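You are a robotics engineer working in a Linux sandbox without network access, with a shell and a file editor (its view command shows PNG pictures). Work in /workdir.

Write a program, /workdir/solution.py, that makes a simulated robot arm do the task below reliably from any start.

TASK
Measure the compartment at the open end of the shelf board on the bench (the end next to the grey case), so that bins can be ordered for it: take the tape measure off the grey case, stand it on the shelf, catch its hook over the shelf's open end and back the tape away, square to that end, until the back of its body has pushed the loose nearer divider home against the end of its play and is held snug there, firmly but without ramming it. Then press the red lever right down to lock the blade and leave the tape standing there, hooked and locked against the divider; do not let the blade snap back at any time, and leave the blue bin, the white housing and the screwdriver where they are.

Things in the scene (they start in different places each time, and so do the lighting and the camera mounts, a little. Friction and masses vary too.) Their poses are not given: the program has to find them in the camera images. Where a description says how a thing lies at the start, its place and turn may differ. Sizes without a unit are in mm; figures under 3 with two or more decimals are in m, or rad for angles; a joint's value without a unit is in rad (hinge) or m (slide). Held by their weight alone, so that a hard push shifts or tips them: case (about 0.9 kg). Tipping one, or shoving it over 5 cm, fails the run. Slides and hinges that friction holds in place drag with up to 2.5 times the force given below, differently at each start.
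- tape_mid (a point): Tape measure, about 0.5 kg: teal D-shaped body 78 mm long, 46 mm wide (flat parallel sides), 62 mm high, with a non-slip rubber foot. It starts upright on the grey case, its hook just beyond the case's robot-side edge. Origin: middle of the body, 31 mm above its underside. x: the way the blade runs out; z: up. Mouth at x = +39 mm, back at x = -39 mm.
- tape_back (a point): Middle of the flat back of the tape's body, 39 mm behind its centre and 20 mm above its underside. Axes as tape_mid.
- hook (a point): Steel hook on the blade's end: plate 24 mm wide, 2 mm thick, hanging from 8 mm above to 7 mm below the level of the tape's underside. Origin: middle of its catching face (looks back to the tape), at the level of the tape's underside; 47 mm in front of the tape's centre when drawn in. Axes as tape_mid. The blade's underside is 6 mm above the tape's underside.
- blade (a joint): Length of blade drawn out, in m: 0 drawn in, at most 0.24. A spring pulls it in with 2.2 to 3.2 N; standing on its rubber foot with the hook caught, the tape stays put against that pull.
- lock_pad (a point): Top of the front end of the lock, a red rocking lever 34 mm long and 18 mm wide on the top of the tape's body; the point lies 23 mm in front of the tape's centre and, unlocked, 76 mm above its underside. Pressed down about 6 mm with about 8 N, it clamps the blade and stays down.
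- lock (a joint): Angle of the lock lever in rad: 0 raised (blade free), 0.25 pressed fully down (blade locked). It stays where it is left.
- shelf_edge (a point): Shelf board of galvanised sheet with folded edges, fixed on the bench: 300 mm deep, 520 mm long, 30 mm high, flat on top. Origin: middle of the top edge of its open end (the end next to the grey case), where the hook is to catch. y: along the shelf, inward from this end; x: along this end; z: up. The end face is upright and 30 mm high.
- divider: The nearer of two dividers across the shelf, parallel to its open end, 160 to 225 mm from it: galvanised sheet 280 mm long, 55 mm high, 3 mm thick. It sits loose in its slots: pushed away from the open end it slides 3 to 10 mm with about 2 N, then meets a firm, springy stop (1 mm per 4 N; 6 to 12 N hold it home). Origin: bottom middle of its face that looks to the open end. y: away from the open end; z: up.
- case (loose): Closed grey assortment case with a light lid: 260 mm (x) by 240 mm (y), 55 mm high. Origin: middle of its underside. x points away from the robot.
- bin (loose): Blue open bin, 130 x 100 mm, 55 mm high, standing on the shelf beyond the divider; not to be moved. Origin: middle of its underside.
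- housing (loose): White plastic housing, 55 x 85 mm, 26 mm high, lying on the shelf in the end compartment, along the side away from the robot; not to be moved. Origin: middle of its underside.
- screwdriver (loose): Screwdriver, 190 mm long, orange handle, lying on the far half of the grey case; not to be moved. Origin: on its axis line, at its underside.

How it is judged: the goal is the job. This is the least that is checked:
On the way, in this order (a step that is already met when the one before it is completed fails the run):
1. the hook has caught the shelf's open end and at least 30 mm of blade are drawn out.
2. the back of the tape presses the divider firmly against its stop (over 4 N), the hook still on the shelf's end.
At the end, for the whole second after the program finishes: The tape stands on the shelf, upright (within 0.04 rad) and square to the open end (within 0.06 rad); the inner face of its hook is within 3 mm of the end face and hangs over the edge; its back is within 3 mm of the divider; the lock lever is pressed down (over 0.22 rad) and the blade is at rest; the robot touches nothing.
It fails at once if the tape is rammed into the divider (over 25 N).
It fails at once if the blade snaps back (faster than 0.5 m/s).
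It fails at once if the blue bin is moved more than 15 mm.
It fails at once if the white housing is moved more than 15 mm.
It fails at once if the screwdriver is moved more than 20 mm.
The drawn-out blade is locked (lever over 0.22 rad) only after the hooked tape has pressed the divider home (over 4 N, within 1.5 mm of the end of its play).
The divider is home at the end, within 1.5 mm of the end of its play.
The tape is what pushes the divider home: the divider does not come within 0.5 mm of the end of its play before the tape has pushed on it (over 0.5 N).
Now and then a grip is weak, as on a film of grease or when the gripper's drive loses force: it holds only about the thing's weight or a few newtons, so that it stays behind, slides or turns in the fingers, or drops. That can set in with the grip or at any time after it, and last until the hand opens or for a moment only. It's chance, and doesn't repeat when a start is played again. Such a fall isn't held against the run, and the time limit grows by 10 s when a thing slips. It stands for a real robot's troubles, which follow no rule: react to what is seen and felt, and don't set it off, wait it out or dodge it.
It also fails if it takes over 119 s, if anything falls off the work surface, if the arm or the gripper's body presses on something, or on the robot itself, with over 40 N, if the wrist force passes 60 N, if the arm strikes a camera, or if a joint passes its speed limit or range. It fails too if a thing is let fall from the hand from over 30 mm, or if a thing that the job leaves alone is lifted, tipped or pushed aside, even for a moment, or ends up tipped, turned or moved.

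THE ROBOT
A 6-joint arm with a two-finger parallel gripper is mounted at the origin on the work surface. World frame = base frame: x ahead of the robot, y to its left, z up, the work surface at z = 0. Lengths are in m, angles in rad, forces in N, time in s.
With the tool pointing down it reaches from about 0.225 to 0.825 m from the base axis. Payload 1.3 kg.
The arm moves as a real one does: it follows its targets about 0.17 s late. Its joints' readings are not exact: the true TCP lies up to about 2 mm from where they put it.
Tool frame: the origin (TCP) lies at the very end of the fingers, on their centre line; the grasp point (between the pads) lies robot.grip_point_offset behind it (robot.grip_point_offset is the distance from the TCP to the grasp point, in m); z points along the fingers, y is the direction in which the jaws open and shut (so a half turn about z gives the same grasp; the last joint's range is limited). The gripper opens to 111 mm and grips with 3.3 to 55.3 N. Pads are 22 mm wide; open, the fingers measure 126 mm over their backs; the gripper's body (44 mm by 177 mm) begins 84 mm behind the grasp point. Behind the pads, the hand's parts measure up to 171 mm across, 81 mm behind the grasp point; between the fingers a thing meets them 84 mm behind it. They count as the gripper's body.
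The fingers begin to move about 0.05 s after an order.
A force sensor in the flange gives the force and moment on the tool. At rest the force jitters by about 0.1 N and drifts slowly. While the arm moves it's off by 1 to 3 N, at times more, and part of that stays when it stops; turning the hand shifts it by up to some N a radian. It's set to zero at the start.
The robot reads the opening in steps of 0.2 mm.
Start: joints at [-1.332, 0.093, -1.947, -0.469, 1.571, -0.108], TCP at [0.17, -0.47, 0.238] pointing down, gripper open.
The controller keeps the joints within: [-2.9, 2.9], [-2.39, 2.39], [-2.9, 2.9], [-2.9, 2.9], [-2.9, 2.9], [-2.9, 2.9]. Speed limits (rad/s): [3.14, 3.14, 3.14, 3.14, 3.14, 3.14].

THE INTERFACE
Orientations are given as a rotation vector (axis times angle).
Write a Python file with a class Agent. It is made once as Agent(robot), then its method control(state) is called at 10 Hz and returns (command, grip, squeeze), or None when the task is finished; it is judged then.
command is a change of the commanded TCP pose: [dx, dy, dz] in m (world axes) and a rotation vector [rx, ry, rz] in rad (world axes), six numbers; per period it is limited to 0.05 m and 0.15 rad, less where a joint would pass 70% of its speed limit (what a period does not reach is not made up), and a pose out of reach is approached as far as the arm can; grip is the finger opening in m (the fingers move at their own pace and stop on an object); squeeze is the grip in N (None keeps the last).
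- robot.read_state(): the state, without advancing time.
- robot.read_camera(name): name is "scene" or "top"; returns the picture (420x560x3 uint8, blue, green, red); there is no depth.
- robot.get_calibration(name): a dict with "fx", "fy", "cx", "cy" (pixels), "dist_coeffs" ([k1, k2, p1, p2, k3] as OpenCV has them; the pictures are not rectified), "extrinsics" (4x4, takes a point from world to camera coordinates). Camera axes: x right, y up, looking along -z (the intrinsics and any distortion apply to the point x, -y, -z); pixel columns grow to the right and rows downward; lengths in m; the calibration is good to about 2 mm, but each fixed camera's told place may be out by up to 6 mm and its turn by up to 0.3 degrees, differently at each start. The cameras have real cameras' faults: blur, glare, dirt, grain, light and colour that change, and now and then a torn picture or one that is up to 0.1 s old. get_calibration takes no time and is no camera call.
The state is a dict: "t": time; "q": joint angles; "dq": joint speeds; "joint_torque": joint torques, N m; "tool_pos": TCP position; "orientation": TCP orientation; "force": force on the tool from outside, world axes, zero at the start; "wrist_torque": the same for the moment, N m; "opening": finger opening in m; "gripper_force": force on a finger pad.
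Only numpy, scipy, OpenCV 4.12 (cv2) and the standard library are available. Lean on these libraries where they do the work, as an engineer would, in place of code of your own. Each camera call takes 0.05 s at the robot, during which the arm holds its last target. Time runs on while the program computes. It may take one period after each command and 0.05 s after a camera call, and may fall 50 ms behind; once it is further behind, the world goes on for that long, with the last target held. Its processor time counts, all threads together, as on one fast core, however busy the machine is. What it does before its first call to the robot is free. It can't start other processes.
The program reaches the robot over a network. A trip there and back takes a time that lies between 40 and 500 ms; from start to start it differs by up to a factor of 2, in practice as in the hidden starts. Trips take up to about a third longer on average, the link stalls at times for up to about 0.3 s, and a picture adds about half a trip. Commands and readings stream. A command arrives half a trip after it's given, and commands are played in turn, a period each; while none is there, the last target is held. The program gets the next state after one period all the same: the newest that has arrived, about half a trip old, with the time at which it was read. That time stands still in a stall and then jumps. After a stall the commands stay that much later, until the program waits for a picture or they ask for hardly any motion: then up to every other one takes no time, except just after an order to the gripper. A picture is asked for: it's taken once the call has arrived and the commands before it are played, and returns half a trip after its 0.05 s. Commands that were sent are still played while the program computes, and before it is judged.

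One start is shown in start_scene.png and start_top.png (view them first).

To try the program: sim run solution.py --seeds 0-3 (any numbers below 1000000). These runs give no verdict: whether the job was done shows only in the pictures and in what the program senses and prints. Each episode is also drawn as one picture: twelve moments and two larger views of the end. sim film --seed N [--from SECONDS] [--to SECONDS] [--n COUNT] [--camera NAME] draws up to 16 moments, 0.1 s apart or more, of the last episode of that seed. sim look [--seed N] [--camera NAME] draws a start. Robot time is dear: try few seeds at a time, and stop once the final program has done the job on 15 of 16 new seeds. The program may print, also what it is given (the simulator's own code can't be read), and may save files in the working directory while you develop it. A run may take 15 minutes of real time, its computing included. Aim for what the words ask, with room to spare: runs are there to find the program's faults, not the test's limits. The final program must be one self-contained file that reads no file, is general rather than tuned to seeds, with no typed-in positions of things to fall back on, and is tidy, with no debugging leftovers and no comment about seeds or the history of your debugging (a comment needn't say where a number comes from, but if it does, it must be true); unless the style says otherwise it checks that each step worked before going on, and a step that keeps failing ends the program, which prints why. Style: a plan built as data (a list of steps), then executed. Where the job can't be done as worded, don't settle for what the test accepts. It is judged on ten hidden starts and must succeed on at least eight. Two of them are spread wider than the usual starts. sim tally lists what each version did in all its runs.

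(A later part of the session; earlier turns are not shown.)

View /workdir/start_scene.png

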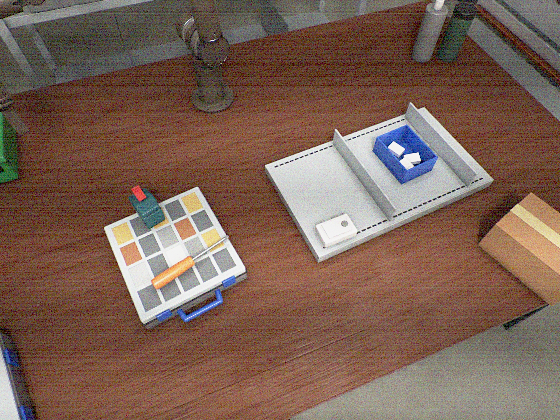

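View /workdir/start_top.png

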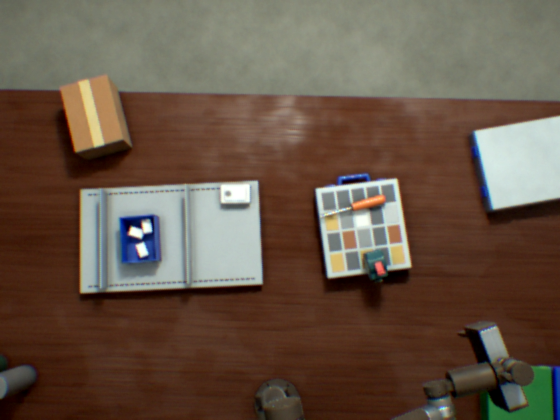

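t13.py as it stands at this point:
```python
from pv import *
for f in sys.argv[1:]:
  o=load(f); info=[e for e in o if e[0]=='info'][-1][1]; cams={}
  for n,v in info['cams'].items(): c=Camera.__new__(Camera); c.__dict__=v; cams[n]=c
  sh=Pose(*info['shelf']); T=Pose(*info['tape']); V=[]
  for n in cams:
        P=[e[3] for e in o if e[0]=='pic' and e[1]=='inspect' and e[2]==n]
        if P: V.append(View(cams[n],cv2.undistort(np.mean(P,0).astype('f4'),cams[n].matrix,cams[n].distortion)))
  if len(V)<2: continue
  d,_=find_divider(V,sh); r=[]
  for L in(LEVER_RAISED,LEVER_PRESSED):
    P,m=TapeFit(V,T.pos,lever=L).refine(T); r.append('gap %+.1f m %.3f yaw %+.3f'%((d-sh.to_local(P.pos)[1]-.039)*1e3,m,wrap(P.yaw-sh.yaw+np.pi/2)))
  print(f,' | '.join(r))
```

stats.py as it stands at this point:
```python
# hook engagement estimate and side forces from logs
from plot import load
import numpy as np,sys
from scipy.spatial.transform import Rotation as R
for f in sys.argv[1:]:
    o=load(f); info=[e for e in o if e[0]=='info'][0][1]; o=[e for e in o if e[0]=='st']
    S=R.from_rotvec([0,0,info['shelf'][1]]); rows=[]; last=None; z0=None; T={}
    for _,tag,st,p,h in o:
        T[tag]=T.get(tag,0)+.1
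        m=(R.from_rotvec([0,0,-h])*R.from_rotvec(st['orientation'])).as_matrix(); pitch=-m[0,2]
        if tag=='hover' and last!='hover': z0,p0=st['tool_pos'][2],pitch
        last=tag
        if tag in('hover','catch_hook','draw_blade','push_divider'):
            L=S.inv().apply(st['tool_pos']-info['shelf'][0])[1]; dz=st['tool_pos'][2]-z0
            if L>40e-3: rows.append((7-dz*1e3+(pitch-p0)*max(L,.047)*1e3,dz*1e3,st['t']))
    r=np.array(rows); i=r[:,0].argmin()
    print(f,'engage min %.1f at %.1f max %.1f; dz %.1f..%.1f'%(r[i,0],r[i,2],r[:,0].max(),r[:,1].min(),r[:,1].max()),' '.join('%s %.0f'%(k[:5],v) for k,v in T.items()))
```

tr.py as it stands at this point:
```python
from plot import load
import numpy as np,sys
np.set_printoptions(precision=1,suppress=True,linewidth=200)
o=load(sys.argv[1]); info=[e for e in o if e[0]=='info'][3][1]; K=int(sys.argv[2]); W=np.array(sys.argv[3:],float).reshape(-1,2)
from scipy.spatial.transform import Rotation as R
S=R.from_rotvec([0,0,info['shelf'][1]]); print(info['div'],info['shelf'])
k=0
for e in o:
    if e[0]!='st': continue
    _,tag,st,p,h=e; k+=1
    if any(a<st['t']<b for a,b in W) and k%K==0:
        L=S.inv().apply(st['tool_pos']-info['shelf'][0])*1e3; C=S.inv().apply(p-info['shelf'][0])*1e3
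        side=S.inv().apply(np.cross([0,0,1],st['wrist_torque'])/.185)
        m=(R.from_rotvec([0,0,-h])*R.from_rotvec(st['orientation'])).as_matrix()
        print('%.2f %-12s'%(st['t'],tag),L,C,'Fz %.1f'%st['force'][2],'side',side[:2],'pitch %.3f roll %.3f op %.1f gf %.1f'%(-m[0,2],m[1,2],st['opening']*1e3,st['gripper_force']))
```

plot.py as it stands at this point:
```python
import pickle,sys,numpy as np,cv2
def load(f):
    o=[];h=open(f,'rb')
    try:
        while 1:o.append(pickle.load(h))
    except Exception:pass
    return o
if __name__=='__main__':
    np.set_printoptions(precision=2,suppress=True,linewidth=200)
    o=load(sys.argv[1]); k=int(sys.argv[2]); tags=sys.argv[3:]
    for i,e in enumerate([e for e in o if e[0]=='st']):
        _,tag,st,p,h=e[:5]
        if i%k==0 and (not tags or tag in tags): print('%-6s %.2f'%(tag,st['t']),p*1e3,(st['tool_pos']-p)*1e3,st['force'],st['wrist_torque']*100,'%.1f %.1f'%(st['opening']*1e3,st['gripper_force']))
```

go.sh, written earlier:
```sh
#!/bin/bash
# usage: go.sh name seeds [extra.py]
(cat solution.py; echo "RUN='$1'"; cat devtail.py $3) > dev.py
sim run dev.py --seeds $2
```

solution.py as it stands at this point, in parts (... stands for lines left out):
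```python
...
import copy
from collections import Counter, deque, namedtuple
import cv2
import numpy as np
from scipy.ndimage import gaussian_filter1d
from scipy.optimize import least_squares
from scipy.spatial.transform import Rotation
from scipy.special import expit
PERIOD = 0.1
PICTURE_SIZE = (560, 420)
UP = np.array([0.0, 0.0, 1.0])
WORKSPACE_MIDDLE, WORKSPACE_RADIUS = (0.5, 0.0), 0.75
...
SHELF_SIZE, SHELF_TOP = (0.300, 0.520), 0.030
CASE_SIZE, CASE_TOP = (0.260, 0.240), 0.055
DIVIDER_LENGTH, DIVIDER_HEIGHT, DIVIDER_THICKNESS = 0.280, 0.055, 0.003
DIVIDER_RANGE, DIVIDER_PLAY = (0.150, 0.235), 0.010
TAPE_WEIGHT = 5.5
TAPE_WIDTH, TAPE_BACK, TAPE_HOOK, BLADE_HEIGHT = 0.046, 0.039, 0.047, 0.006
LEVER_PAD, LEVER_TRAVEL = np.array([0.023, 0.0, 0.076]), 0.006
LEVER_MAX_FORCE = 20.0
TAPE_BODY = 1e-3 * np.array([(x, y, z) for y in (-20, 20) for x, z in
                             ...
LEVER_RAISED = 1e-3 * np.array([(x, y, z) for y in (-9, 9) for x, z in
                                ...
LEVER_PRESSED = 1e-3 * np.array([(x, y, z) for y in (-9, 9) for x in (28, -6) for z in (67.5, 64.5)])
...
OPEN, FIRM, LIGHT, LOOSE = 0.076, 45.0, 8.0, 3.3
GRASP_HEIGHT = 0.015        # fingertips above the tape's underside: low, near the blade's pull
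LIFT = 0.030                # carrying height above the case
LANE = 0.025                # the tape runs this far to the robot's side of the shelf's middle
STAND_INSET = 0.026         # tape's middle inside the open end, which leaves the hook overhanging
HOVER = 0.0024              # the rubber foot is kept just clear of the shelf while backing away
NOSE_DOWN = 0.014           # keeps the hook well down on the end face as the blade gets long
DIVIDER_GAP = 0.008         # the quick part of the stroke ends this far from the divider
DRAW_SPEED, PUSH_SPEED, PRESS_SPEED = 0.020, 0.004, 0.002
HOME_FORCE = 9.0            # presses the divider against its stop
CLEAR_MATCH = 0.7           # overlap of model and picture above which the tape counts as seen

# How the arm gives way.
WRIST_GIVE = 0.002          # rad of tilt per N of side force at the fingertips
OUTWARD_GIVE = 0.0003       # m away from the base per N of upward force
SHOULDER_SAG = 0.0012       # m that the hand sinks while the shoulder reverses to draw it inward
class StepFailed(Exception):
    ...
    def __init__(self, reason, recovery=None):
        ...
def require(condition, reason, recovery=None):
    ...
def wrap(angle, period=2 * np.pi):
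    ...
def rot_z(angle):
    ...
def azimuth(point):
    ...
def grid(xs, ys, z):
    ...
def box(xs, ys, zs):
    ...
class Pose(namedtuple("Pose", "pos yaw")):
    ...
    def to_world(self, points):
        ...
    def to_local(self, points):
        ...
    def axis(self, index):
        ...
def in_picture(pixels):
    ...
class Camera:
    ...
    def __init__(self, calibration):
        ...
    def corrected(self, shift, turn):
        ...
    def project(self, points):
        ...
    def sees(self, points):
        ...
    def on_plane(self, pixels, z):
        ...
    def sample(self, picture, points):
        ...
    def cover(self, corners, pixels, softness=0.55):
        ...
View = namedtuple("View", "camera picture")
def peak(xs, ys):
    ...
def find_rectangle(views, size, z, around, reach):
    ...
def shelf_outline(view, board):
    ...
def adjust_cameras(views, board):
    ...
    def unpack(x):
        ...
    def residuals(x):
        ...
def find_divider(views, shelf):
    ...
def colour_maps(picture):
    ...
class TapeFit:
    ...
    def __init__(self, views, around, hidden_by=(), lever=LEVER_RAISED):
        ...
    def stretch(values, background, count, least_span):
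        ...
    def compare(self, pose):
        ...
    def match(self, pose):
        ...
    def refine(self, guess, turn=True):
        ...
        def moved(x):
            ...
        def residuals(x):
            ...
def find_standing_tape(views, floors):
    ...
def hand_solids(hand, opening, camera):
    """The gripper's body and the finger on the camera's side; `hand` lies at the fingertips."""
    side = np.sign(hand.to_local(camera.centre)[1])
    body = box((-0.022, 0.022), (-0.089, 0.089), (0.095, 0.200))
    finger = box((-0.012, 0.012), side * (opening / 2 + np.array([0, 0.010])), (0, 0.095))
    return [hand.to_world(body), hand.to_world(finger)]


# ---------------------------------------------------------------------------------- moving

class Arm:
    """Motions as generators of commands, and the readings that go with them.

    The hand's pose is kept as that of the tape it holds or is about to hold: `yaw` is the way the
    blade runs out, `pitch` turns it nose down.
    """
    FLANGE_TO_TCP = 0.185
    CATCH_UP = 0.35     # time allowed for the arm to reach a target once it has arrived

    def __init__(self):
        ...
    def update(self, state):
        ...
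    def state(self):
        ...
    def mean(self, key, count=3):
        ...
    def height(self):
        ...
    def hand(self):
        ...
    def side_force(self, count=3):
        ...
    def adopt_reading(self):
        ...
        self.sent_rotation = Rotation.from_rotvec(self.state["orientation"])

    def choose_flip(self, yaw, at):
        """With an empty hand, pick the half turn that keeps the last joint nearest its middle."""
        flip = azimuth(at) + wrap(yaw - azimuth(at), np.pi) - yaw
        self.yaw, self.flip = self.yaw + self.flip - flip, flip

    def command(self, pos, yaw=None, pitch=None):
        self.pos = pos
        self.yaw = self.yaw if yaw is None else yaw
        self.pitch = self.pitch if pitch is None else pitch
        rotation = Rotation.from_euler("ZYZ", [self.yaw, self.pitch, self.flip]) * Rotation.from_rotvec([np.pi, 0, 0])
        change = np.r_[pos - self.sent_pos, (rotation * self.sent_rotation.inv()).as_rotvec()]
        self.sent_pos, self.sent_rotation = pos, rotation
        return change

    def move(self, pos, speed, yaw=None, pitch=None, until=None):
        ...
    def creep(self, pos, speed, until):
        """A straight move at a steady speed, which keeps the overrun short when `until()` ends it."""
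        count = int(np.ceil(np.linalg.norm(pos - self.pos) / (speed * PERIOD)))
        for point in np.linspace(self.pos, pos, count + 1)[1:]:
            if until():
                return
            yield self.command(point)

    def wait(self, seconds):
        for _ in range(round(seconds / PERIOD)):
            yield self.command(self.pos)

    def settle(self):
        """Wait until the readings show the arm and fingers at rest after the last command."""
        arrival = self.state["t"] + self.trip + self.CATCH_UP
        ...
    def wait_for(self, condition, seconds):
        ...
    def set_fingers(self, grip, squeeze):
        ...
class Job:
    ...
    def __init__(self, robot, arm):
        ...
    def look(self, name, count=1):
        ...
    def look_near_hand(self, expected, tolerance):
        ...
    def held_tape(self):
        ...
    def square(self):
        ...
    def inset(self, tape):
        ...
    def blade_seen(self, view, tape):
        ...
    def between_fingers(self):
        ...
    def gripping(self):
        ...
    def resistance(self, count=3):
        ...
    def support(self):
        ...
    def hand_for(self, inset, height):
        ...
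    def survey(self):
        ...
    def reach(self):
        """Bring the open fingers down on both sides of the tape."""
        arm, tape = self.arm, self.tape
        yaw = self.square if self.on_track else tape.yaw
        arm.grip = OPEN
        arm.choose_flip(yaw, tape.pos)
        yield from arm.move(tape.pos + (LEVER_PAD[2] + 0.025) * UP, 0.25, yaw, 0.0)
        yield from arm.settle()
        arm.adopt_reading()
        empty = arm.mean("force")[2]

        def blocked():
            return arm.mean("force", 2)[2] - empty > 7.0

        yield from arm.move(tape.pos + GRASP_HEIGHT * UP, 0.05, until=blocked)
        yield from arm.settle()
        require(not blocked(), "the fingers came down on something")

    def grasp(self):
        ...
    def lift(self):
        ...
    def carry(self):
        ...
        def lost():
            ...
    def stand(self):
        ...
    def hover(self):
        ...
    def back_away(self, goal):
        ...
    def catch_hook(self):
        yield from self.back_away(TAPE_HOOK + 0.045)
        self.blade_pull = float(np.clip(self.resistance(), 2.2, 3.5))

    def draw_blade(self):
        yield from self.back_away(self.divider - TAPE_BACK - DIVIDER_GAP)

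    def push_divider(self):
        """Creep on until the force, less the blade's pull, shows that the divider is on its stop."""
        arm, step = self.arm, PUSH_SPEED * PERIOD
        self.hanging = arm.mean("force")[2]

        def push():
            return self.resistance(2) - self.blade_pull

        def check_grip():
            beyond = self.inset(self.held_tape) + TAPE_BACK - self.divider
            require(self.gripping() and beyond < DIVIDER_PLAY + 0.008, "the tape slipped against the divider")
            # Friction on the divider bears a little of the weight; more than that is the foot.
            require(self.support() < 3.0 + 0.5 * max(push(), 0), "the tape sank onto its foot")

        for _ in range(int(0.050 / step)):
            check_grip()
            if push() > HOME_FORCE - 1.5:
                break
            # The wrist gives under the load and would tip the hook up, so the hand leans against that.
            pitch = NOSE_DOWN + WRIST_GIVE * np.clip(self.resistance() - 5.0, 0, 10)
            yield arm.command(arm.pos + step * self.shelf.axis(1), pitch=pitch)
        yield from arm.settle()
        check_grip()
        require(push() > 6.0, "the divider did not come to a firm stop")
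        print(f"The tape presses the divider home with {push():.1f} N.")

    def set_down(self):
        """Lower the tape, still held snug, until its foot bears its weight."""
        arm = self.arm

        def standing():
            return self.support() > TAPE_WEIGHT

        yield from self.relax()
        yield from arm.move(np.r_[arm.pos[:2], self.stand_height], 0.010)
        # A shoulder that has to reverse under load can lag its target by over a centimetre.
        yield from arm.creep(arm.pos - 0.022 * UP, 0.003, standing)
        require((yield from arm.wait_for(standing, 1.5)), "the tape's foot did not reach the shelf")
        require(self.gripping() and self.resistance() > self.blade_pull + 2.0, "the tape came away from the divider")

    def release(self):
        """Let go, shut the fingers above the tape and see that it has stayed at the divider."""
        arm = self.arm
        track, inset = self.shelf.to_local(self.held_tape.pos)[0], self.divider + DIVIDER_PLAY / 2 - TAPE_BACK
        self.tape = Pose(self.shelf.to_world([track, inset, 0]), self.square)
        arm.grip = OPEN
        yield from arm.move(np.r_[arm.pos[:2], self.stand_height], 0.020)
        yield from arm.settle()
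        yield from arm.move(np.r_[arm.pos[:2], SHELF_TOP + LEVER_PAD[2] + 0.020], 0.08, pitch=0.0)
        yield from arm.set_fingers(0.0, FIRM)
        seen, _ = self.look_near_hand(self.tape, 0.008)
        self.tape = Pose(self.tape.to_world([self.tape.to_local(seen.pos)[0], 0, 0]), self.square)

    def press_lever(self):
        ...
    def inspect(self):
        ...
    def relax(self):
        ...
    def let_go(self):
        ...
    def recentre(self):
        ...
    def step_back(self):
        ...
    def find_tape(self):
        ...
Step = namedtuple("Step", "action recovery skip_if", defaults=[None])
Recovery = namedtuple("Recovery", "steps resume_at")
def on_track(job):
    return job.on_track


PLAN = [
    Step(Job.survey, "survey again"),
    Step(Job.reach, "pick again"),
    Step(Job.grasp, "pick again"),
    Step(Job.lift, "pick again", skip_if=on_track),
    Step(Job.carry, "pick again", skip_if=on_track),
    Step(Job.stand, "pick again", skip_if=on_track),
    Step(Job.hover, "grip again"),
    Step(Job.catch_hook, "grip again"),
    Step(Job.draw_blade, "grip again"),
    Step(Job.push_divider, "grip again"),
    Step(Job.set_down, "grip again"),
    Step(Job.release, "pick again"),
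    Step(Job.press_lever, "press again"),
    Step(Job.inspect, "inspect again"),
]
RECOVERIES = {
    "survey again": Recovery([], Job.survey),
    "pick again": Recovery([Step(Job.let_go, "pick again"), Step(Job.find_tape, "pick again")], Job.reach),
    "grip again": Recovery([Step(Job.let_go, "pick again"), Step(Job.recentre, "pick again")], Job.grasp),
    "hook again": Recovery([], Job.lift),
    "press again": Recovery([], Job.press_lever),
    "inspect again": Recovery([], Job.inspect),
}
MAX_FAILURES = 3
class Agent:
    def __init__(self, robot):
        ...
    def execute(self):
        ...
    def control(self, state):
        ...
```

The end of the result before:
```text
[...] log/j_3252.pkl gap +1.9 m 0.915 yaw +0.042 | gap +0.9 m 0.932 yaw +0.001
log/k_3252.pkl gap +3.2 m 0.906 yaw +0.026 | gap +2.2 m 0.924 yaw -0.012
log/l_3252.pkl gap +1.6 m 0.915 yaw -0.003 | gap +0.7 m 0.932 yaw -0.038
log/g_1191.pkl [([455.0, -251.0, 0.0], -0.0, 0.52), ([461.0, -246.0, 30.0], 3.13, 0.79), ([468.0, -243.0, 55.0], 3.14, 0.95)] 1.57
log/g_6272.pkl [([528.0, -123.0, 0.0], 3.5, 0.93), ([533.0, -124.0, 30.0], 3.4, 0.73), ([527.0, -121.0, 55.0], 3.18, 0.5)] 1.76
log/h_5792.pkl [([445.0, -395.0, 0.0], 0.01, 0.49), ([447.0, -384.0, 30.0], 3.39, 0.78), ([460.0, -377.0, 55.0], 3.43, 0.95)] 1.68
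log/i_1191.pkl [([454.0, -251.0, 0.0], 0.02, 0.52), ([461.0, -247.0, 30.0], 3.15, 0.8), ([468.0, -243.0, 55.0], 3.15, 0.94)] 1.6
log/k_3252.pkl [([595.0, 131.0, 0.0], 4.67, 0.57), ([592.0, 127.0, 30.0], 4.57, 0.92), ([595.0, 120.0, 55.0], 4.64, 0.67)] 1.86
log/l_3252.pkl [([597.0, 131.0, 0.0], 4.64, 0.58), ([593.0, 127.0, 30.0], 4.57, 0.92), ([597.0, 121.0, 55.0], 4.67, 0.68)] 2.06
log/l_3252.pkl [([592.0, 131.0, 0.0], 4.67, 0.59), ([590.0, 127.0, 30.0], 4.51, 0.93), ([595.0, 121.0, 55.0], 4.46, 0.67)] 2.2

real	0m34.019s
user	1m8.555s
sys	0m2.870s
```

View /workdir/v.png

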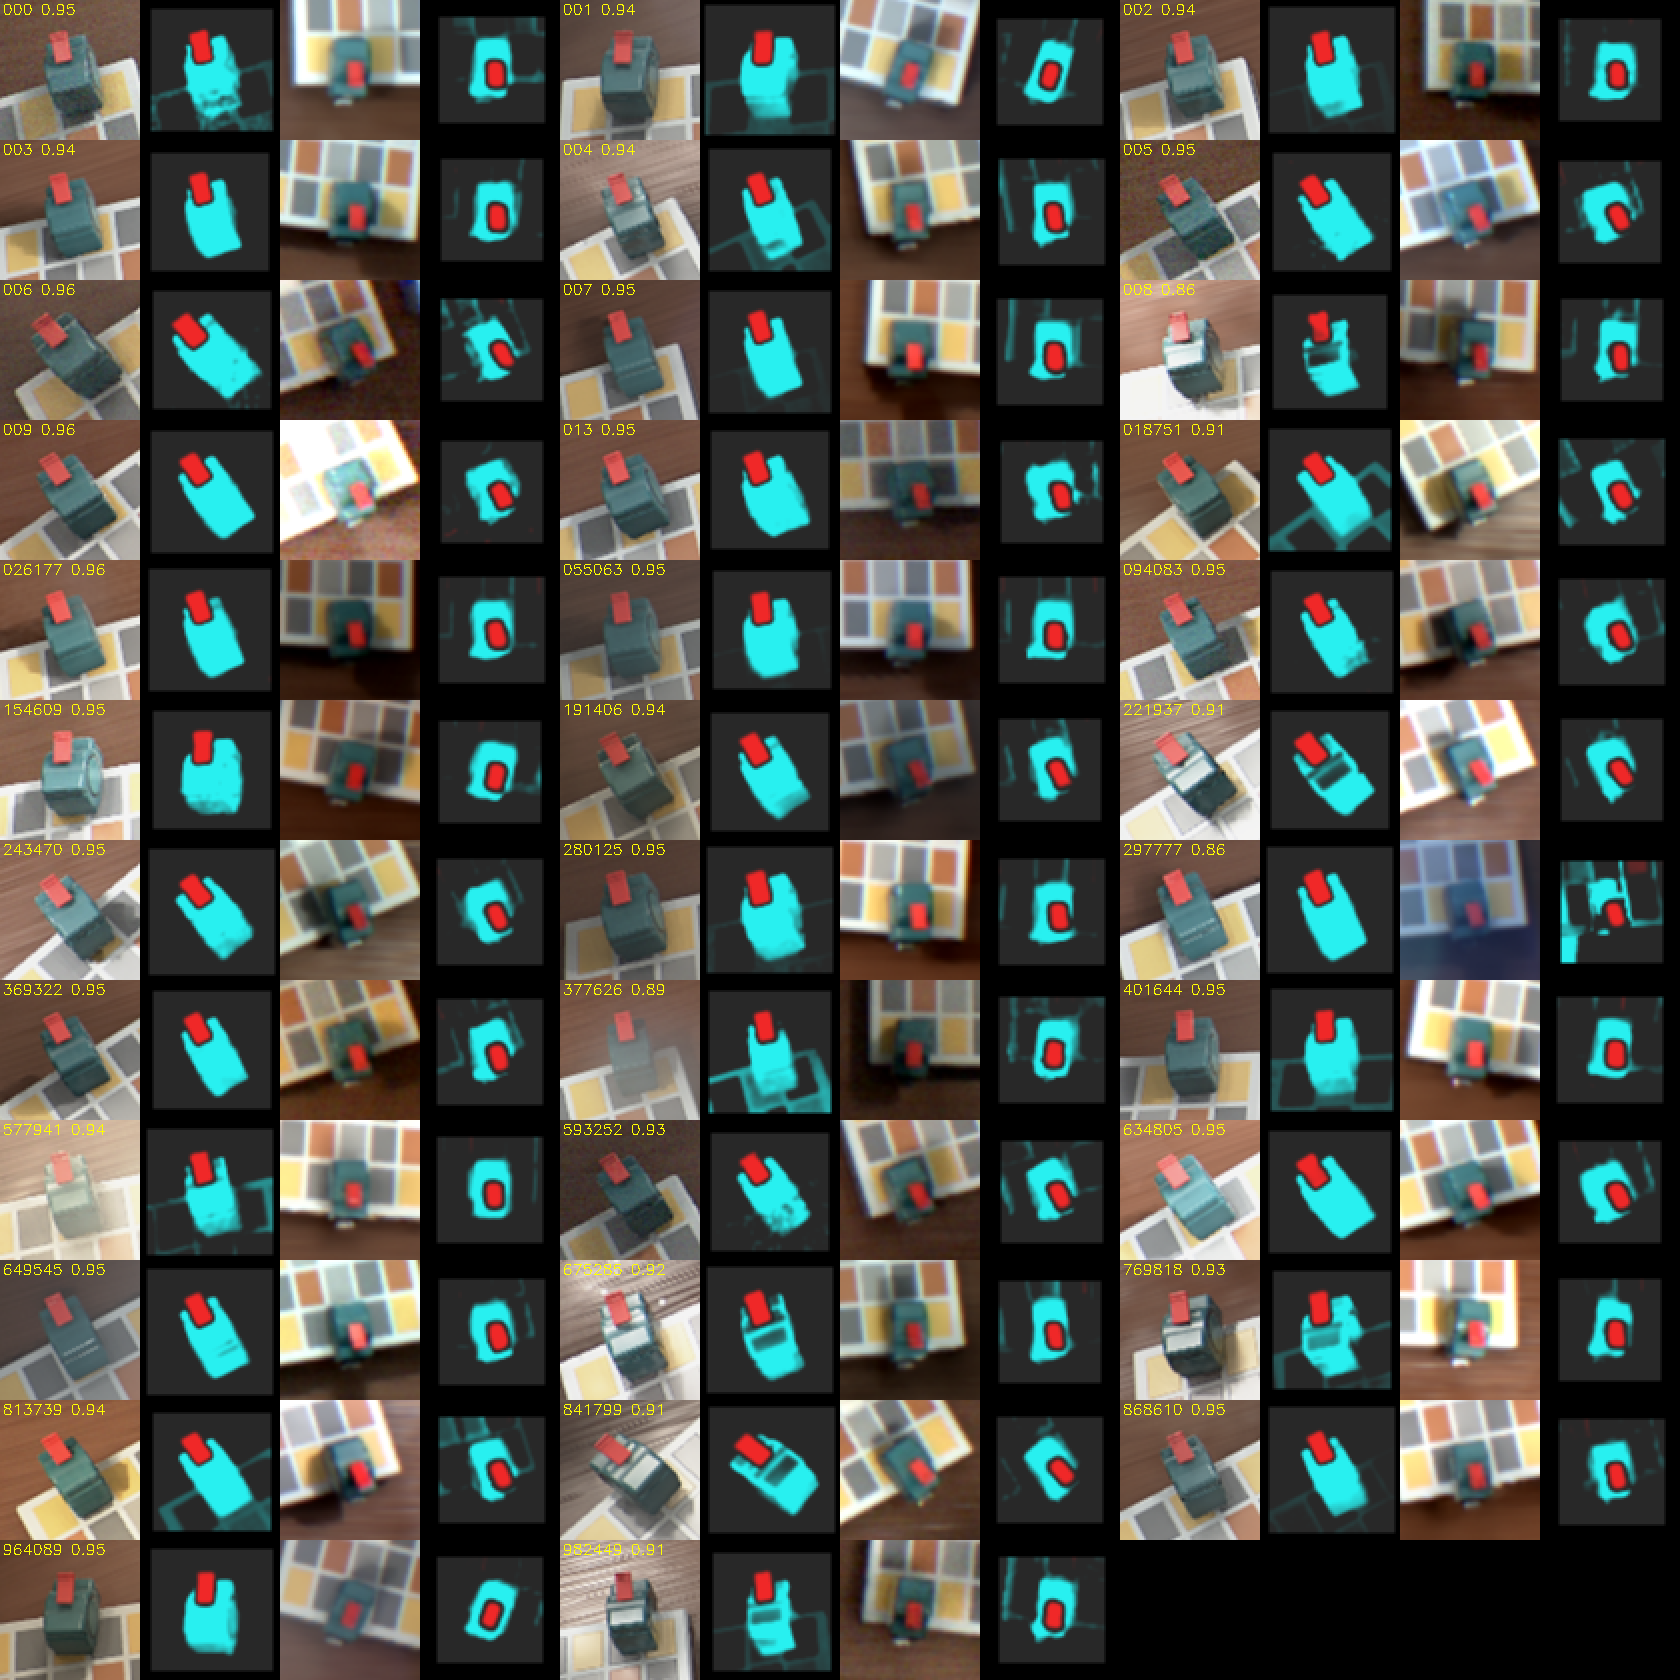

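```bash
cd /workdir && cat > t17.py <<'E'
exec(open('kin.py').read().split('S=[e')[0]); src=open('kin.py').read(); exec(src[src.index('q0='):src.index('x0=')]); X=np.load('kin.npy')
np.set_printoptions(precision=3)
for j in range(6):
    w=X[6*j:6*j+3]/np.linalg.norm(X[6*j:6*j+3]); c=X[6*j+3:6*j+6]; print(j,w,c-(c@w)*w)
for f in('l_3252','h_5792','i_1191','h_3324'):
    st=[e[2] for e in load('log/%s.pkl'%f) if e[0]=='st' and e[1]=='push_divider'][-1]; q=st['q']; p,r=fk(X,q[None]); p=p[0]
    print(f,'q1 %.3f az %.3f r %.3f'%(q[0],np.arctan2(p[1],p[0]),np.hypot(*p[:2])))
    for h in(0,.1,.15,.2):
        ax=np.array([-np.sin(q[0]),np.cos(q[0]),0]); L=R.from_rotvec(.02*ax); c=np.array([0,0,h]); pt=L.apply(p-c)+c; rt=L*r
        def res(x): a,b=fk(X,x[None]); return np.r_[a[0]-pt,(b*rt.inv()).as_rotvec()[0]]
        print('   h',h,(least_squares(res,q).x-q)*1e3)
E
python3 t17.py
```

```text
0 [ 0. -0.  1.] [-0.  0.  0.]
1 [0. 1. 0.] [ 0.    -0.     0.206]
2 [-0. -1. -0.] [ 0.171 -0.     0.579]
3 [0. 1. 0.] [ 0.318 -0.     0.276]
4 [ 1.     0.    -0.002] [0.001 0.054 0.276]
5 [-0.002  0.    -1.   ] [ 0.476  0.054 -0.001]
l_3252 q1 0.130 az 0.220 r 0.603
   h 0 [-0.    26.282 13.842  7.56  -0.     0.   ]
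   h 0.1 [-0.    23.229  7.116  3.887 -0.     0.   ]
   h 0.15 [-0.    21.705  3.758  2.053 -0.     0.   ]
   h 0.2 [-0.    20.184  0.405  0.221 -0.     0.   ]
h_5792 q1 -0.034 az 0.071 r 0.518
   h 0 [-0.    25.66  12.705  7.045 -0.     0.   ]
   h 0.1 [-0.    22.909  6.533  3.624 -0.     0.   ]
   h 0.15 [-0.    21.537  3.452  1.915 -0.     0.   ]
   h 0.2 [-0.    20.166  0.372  0.207 -0.     0.   ]
i_1191 q1 0.091 az 0.182 r 0.604
   h 0 [-0.    26.227 13.847  7.62  -0.     0.   ]
   h 0.1 [-0.    23.2    7.118  3.918 -0.     0.   ]
   h 0.15 [-0.   21.69  3.76  2.07 -0.    0.  ]
   h 0.2 [-0.    20.182  0.406  0.223 -0.     0.   ]
h_3324 q1 0.185 az 0.298 r 0.488
   h 0 [-0.    25.379 12.425  7.046 -0.     0.   ]
   h 0.1 [-0.    22.765  6.39   3.626 -0.     0.   ]
   h 0.15 [-0.    21.46   3.376  1.916 -0.     0.   ]
   h 0.2 [-0.    20.158  0.364  0.207 -0.     0.   ]
```

```bash
cd /workdir && python3 - <<'E'
s=open('solution.py').read()
def rep(a,b,n=1):
    global s
    assert s.count(a)==n,(a,s.count(a))
    s=s.replace(a,b)
rep("""    FLANGE_TO_TCP = 0.185
""","""    FLANGE_TO_TCP = 0.185
    SHOULDER = np.array([0.0, 0.0, 0.206])
""")
rep("""    def command(self, pos, yaw=None, pitch=None):
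""","""    def command(self, pos, yaw=None, pitch=None, lean=(0.0, 0.0, 0.0)):
        \"\"\"The change of target; `lean` is a rotation about the shoulder, for this period only.\"\"\"
""")
rep("""        change = np.r_[pos - self.sent_pos,""","""        lean = Rotation.from_rotvec(lean)
        pos, rotation = self.SHOULDER + lean.apply(pos - self.SHOULDER), lean * rotation
        change = np.r_[pos - self.sent_pos,""")
rep("""    def wait(self, seconds):
""","""    def lean_down(self, depths, until):
        \"\"\"Lower the hand by the shoulder alone, so that no other joint runs ahead while it sticks.\"\"\"
        turn_per_depth = rot_z(self.state["q"][0])[:, 1] / np.linalg.norm(self.pos[:2])
        for depth in depths:
            if until():
                return
            yield self.command(self.pos, lean=depth * turn_per_depth)

    def wait(self, seconds):
""")
rep("""        yield from arm.move(np.r_[arm.pos[:2], self.stand_height], 0.010)
        # A shoulder that has to reverse under load can lag its target by over a centimetre.
        yield from arm.creep(arm.pos - 0.022 * UP, 0.003, standing)
        require((yield from arm.wait_for(standing, 1.5)), "the tape's foot did not reach the shelf")
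""","""        # A shoulder that has to reverse under load can lag its target by over a centimetre.
        yield from arm.lean_down(np.arange(HOVER, 0.028, SET_DOWN_SPEED * PERIOD), standing)
        require(standing(), "the tape's foot did not reach the shelf")
""")
rep("DRAW_SPEED, PUSH_SPEED, PRESS_SPEED = 0.020, 0.004, 0.002","DRAW_SPEED, PUSH_SPEED, SET_DOWN_SPEED, PRESS_SPEED = 0.020, 0.004, 0.003, 0.002")
rep("""        arm.grip = OPEN
        yield from arm.move(np.r_[arm.pos[:2], self.stand_height], 0.020)
        yield from arm.settle()
""","""        yield from arm.set_fingers(OPEN, FIRM)
""")
open('solution.py','w').write(s)
E
./go.sh m 100 x4.py; ./go.sh m 201,203;  python3 t13.py log/m_*; python3 stats.py log/m_*
```

```text
seed 100: ran (96.12 s, 0.58 s of it while the program computed)
  peaks (forces smoothed over 0.04 s; joint_speed as a share of its limit): {'wrist_N': 14.73, 'joint_speed': 0.56}
  printed:
    log/m_3252.pkl
      11.8 lift [5.617 2.854 0.   ]
      21.5 stand [-7.076  1.364  0.   ]
      28.3 catch_hook [ 1.639 -3.922  0.   ]
      32.6 draw_blade [0.71  0.508 0.   ]
    The tape presses the divider home with 8.8 N.
      46.6 release [ 1.808 -0.713  0.   ]
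    46.6 s, release: forced; pick again
    63.8 s: no clear view of the tape; going by feel.
      63.8 catch_hook [0. 0. 0.]
    66.1 s: no clear view of the tape; going by feel.
      66.1 draw_blade [0. 0. 0.]
    The tape presses the divider home with 8.6 N.
      80.6 release [ 1.922 -2.276  0.   ]
    The lever went down 7.4 mm to its stop.
    By the cameras, the compartment is 203 mm long and the tape's back is 1.4 mm from the divider.
    Done: the tape stands hooked and locked against the divider.
    end t=93.0
seed 100 drawn, picture: /workdir/pics/film_77_100.png
1 run
seed 201: ran (66.05 s, 0.3 s of it while the program computed)
  peaks (forces smoothed over 0.04 s; joint_speed as a share of its limit): {'wrist_N': 16.02, 'joint_speed': 0.63}
  printed:
    log/m_9818.pkl
    The tape presses the divider home with 8.8 N.
    The lever went down 7.6 mm to its stop.
    By the cameras, the compartment is 197 mm long and the tape's back is -0.0 mm from the divider.
    Done: the tape stands hooked and locked against the divider.
    end t=62.3
seed 203: ran (68.42 s, 0.31 s of it while the program computed)
  peaks (forces smoothed over 0.04 s; joint_speed as a share of its limit): {'wrist_N': 14.54, 'joint_speed': 0.63}
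  printed:
    log/m_7941.pkl
    The tape presses the divider home with 8.9 N.
    The lever went down 7.6 mm to its stop.
    By the cameras, the compartment is 217 mm long and the tape's back is 0.7 mm from the divider.
    Done: the tape stands hooked and locked against the divider.
    end t=64.2
seed 201 drawn, picture: /workdir/pics/film_79_201.png
seed 203 drawn, picture: /workdir/pics/film_79_203.png
2 run
log/m_3252.pkl gap +2.4 m 0.909 yaw +0.040 | gap +1.4 m 0.926 yaw -0.002
log/m_7941.pkl gap +1.7 m 0.881 yaw +0.045 | gap +0.7 m 0.897 yaw -0.001
log/m_9818.pkl gap +0.8 m 0.929 yaw +0.022 | gap -0.0 m 0.947 yaw -0.006
log/m_3252.pkl engage min 3.9 at 70.5 max 9.0; dz -0.0..2.8 surve 0 reach 11 grasp 2 lift 2 carry 5 stand 4 hover 5 catch 4 draw_ 4 push_ 11 set_d 9 relea 7 let_g 2 find_ 2 press 10 inspe 2
log/m_7941.pkl engage min 5.9 at 28.1 max 7.8; dz 1.5..2.3 surve 0 reach 6 grasp 1 lift 2 carry 5 stand 4 hover 3 catch 4 draw_ 5 push_ 7 set_d 3 relea 4 press 12 inspe 2
log/m_9818.pkl engage min 5.6 at 29.9 max 7.6; dz 1.6..3.0 surve 0 reach 5 grasp 1 lift 2 carry 6 stand 4 hover 3 catch 4 draw_ 3 push_ 8 set_d 3 relea 4 press 12 inspe 2
```

```bash
cd /workdir && python3 tr.py log/m_3252.pkl 3 39.5 43.5 71 78; cat > t18.py <<'E'
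from plot import load
import numpy as np,sys
from scipy.spatial.transform import Rotation as R
np.set_printoptions(precision=1,suppress=True,linewidth=200)
for f in sys.argv[1:]:
    o=load(f); info=[e for e in o if e[0]=='info'][3][1]; S=R.from_rotvec([0,0,info['shelf'][1]]); o=[e for e in o if e[0]=='st']
    for i in range(1,len(o)):
        if o[i][1]=='release' and o[i-1][1]=='set_down':
            j=i-1
            while o[j][1]=='set_down': j-=1
            k=i
            while o[k+1][2]['gripper_force']>30: k+=1
            P=lambda n:S.inv().apply(o[n][2]['tool_pos'])*1e3; side=lambda n:S.inv().apply(np.cross([0,0,1],o[n][2]['wrist_torque'])/.185)[:2]
            print(f,'ticks',i-j,'moved',P(k)-P(j),'side',side(j),side(i),side(k),'Fz %.1f %.1f'%(o[i][2]['force'][2],o[k][2]['force'][2]),'jump',np.max([P(n)-P(k) for n in range(k,k+12)],0),np.min([P(n)-P(k) for n in range(k,k+12)],0))
E
python3 t18.py log/[lm]_*
```

```text
0.19940994449128566 (array([ 0.6, -0. ,  0. ]), np.float64(-0.14080152562653903))
39.62 set_down     [-24.4 163.9  15.4] [-24.8 169.7  16.2] Fz -1.1 side [ -4.5 -11.8] pitch 0.008 roll -0.000 op 45.7 gf 45.0
39.97 set_down     [-24.4 163.9  15.4] [-24.4 163.9  16.2] Fz -1.5 side [ -4.4 -11.8] pitch 0.008 roll -0.000 op 45.7 gf 45.0
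40.27 set_down     [-24.4 163.8  15.4] [-24.4 163.9  16.2] Fz -1.1 side [ -3.9 -11.7] pitch 0.008 roll -0.000 op 45.7 gf 45.0
40.55 set_down     [-24.3 163.5  15.4] [-24.4 163.9  16.2] Fz -1.2 side [ -3.6 -10.3] pitch 0.007 roll -0.000 op 45.7 gf 45.0
40.84 set_down     [-24.3 163.5  15.4] [-24.4 163.9  16.2] Fz -0.9 side [ -3.6 -10. ] pitch 0.007 roll -0.000 op 45.7 gf 45.0
41.17 set_down     [-24.3 163.5  15.4] [-24.4 163.9  16.2] Fz -1.2 side [ -3.6 -10. ] pitch 0.007 roll -0.000 op 45.7 gf 45.0
41.46 set_down     [-24.2 163.4  15.1] [-24.4 163.9  16.2] Fz -0.7 side [ -2.8 -10. ] pitch 0.007 roll -0.000 op 45.7 gf 45.0
41.77 set_down     [-24.  163.3  14.6] [-24.4 163.9  16.2] Fz 0.2 side [ -1.8 -10.1] pitch 0.006 roll -0.000 op 45.7 gf 45.0
42.07 set_down     [-23.9 163.3  14.2] [-24.4 163.9  16.2] Fz 0.8 side [ -1.4 -10. ] pitch 0.006 roll -0.000 op 45.7 gf 45.0
42.37 release      [-23.9 163.3  14.2] [-24.4 163.9  16.2] Fz 3.0 side [ -3.1 -10.5] pitch 0.006 roll -0.000 op 45.7 gf 45.0
42.66 release      [-23.9 163.3  14.2] [-24.4 163.9  16.2] Fz 5.5 side [ -5.  -11.1] pitch 0.006 roll -0.000 op 45.7 gf 45.0
42.96 release      [-24.5 172.7  15.6] [-24.4 163.9  16.2] Fz 0.3 side [-0.2  0.5] pitch 0.034 roll -0.002 op 73.4 gf 0.0
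43.26 release      [-24.3 168.6  15.9] [-24.4 163.9  16.2] Fz 0.4 side [-0.   0.1] pitch 0.013 roll 0.002 op 76.0 gf 0.0
71.02 set_down     [-26.3 167.6  18.1] [-26.3 168.4  17.7] Fz -9.0 side [ -5.  -11.3] pitch -0.001 roll 0.003 op 45.7 gf 44.9
71.30 set_down     [-26.3 167.6  18.1] [-26.3 167.6  17.7] Fz -8.7 side [ -5.  -11.3] pitch -0.001 roll 0.003 op 45.7 gf 44.9
71.61 set_down     [-25.3 166.9  18.7] [-26.3 167.6  17.7] Fz -6.8 side [-4.2 -8.9] pitch 0.002 roll 0.004 op 45.7 gf 44.9
71.88 set_down     [-25.3 166.9  18.7] [-26.3 167.6  17.7] Fz -7.2 side [-4.4 -8.7] pitch 0.002 roll 0.004 op 45.7 gf 44.9
72.13 set_down     [-25.3 166.8  18.7] [-26.3 167.6  17.7] Fz -7.1 side [-4.4 -8.7] pitch 0.002 roll 0.004 op 45.7 gf 44.9
72.50 set_down     [-25.3 166.8  18.7] [-26.3 167.6  17.7] Fz -7.1 side [-4.4 -8.7] pitch 0.002 roll 0.004 op 45.7 gf 44.9
72.81 set_down     [-25.3 166.9  18.7] [-26.3 167.6  17.7] Fz -6.9 side [-4.4 -8.7] pitch 0.002 roll 0.004 op 45.7 gf 44.9
73.11 set_down     [-25.3 166.8  18.7] [-26.3 167.6  17.7] Fz -7.0 side [-4.4 -8.7] pitch 0.002 roll 0.004 op 45.7 gf 44.9
73.41 set_down     [-25.3 166.8  18.7] [-26.3 167.6  17.7] Fz -6.9 side [-4.4 -8.7] pitch 0.002 roll 0.004 op 45.7 gf 44.9
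73.69 set_down     [-25.3 166.9  18.7] [-26.3 167.6  17.7] Fz -5.4 side [-5.4 -9. ] pitch 0.002 roll 0.004 op 45.7 gf 44.9
74.01 set_down     [-24.9 166.9  18.6] [-26.3 167.6  17.7] Fz -3.9 side [-5.1 -9. ] pitch 0.002 roll 0.005 op 45.7 gf 44.9
74.30 set_down     [-24.6 166.9  18.5] [-26.3 167.6  17.7] Fz -2.8 side [-4.4 -8.9] pitch 0.002 roll 0.005 op 45.7 gf 44.9
74.58 set_down     [-24.4 166.9  18.3] [-26.3 167.6  17.7] Fz -1.9 side [-3.6 -8.8] pitch 0.001 roll 0.006 op 45.7 gf 44.9
74.91 set_down     [-24.1 166.8  17.9] [-26.3 167.6  17.7] Fz -1.4 side [-2.4 -8.7] pitch 0.001 roll 0.006 op 45.7 gf 44.9
75.20 set_down     [-23.9 166.7  17.5] [-26.3 167.6  17.7] Fz -0.8 side [-1.7 -8.6] pitch 0.001 roll 0.006 op 45.7 gf 44.9
75.47 set_down     [-23.8 166.7  17. ] [-26.3 167.6  17.7] Fz -0.7 side [-1.2 -8.5] pitch 0.000 roll 0.006 op 45.7 gf 44.9
75.81 set_down     [-23.7 166.7  16.3] [-26.3 167.6  17.7] Fz -0.5 side [-0.3 -8.3] pitch 0.000 roll 0.006 op 45.7 gf 44.9
76.07 set_down     [-23.7 166.7  15.8] [-26.3 167.6  17.7] Fz -1.0 side [ 0.1 -8.2] pitch -0.000 roll 0.006 op 45.7 gf 44.9
76.38 set_down     [-23.7 166.7  15.4] [-26.3 167.6  17.7] Fz 1.4 side [-1.1 -8.5] pitch -0.000 roll 0.005 op 45.7 gf 44.9
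76.71 release      [-23.7 166.7  15.3] [-26.3 167.6  17.7] Fz 4.0 side [-3.3 -9.1] pitch -0.000 roll 0.005 op 45.7 gf 44.9
76.86 release      [-23.7 166.7  15.3] [-26.3 167.6  17.7] Fz 2.7 side [-2.7 -8.7] pitch 0.000 roll 0.005 op 45.9 gf 11.3
77.30 release      [-23.6 171.1  19.8] [-26.3 167.6  17.7] Fz 0.1 side [-0.1  0.4] pitch 0.015 roll 0.008 op 76.0 gf 0.0
77.58 release      [-26.4 170.4  18.1] [-26.3 167.6  17.7] Fz 0.5 side [-0.1  0.3] pitch 0.017 roll 0.001 op 76.0 gf 0.0
77.87 release      [-25.5 165.9  17.8] [-26.3 167.6  17.7] Fz -0.0 side [-0.   0.3] pitch 0.009 roll 0.002 op 76.0 gf 0.0
log/l_3252.pkl ticks 28 moved [ 1.  -0.8 -0.9] side [ -5.7 -11.3] [ -8.6 -10.7] [-12.2 -11.8] Fz 3.8 6.8 jump [ 2.4 19.4  2.9] [-2.2  0.  -2.3]
log/l_3252.pkl ticks 44 moved [ 1.  -0.5 -0.5] side [ -4. -12.] [-10.9 -12.3] [-15.2 -13.5] Fz 3.2 8.3 jump [ 1.2 20.   2. ] [-2.2 -1.6 -3. ]
log/l_3252.pkl ticks 62 moved [ 8.2 -0.7 -1.5] side [ -5.  -11.2] [ -6.2 -10.5] [ -9.  -11.4] Fz 2.4 5.8 jump [ 0.  18.2  1. ] [-10.5  -1.6  -7.8]
log/m_3252.pkl ticks 29 moved [ 0.6 -0.5 -1.2] side [ -4.4 -11.8] [ -3.1 -10.5] [ -5.  -11.1] Fz 3.0 5.5 jump [ 0.7 12.9  2.2] [-2.  -1.6  0. ]
log/m_3252.pkl ticks 60 moved [ 2.6 -1.  -2.8] side [ -5.  -11.2] [-2.  -8.8] [-3.9 -9.3] Fz 2.4 4.7 jump [1.5 8.  4.5] [-3.1 -0.8 -0. ]
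log/m_7941.pkl ticks 27 moved [ 0.5 -0.3 -1.5] side [ -4.  -12.4] [ -5.2 -11.9] [ -7.9 -12.5] Fz 2.7 6.3 jump [ 2.7 12.3  2.1] [-0.7 -3.1  0. ]
log/m_9818.pkl ticks 29 moved [ 0.6 -0.8 -1.5] side [ -3.1 -11.8] [ -2.9 -10.2] [ -4.9 -10.3] Fz 2.7 6.1 jump [ 1.  17.4  2.1] [-1.4 -3.2 -0. ]
```

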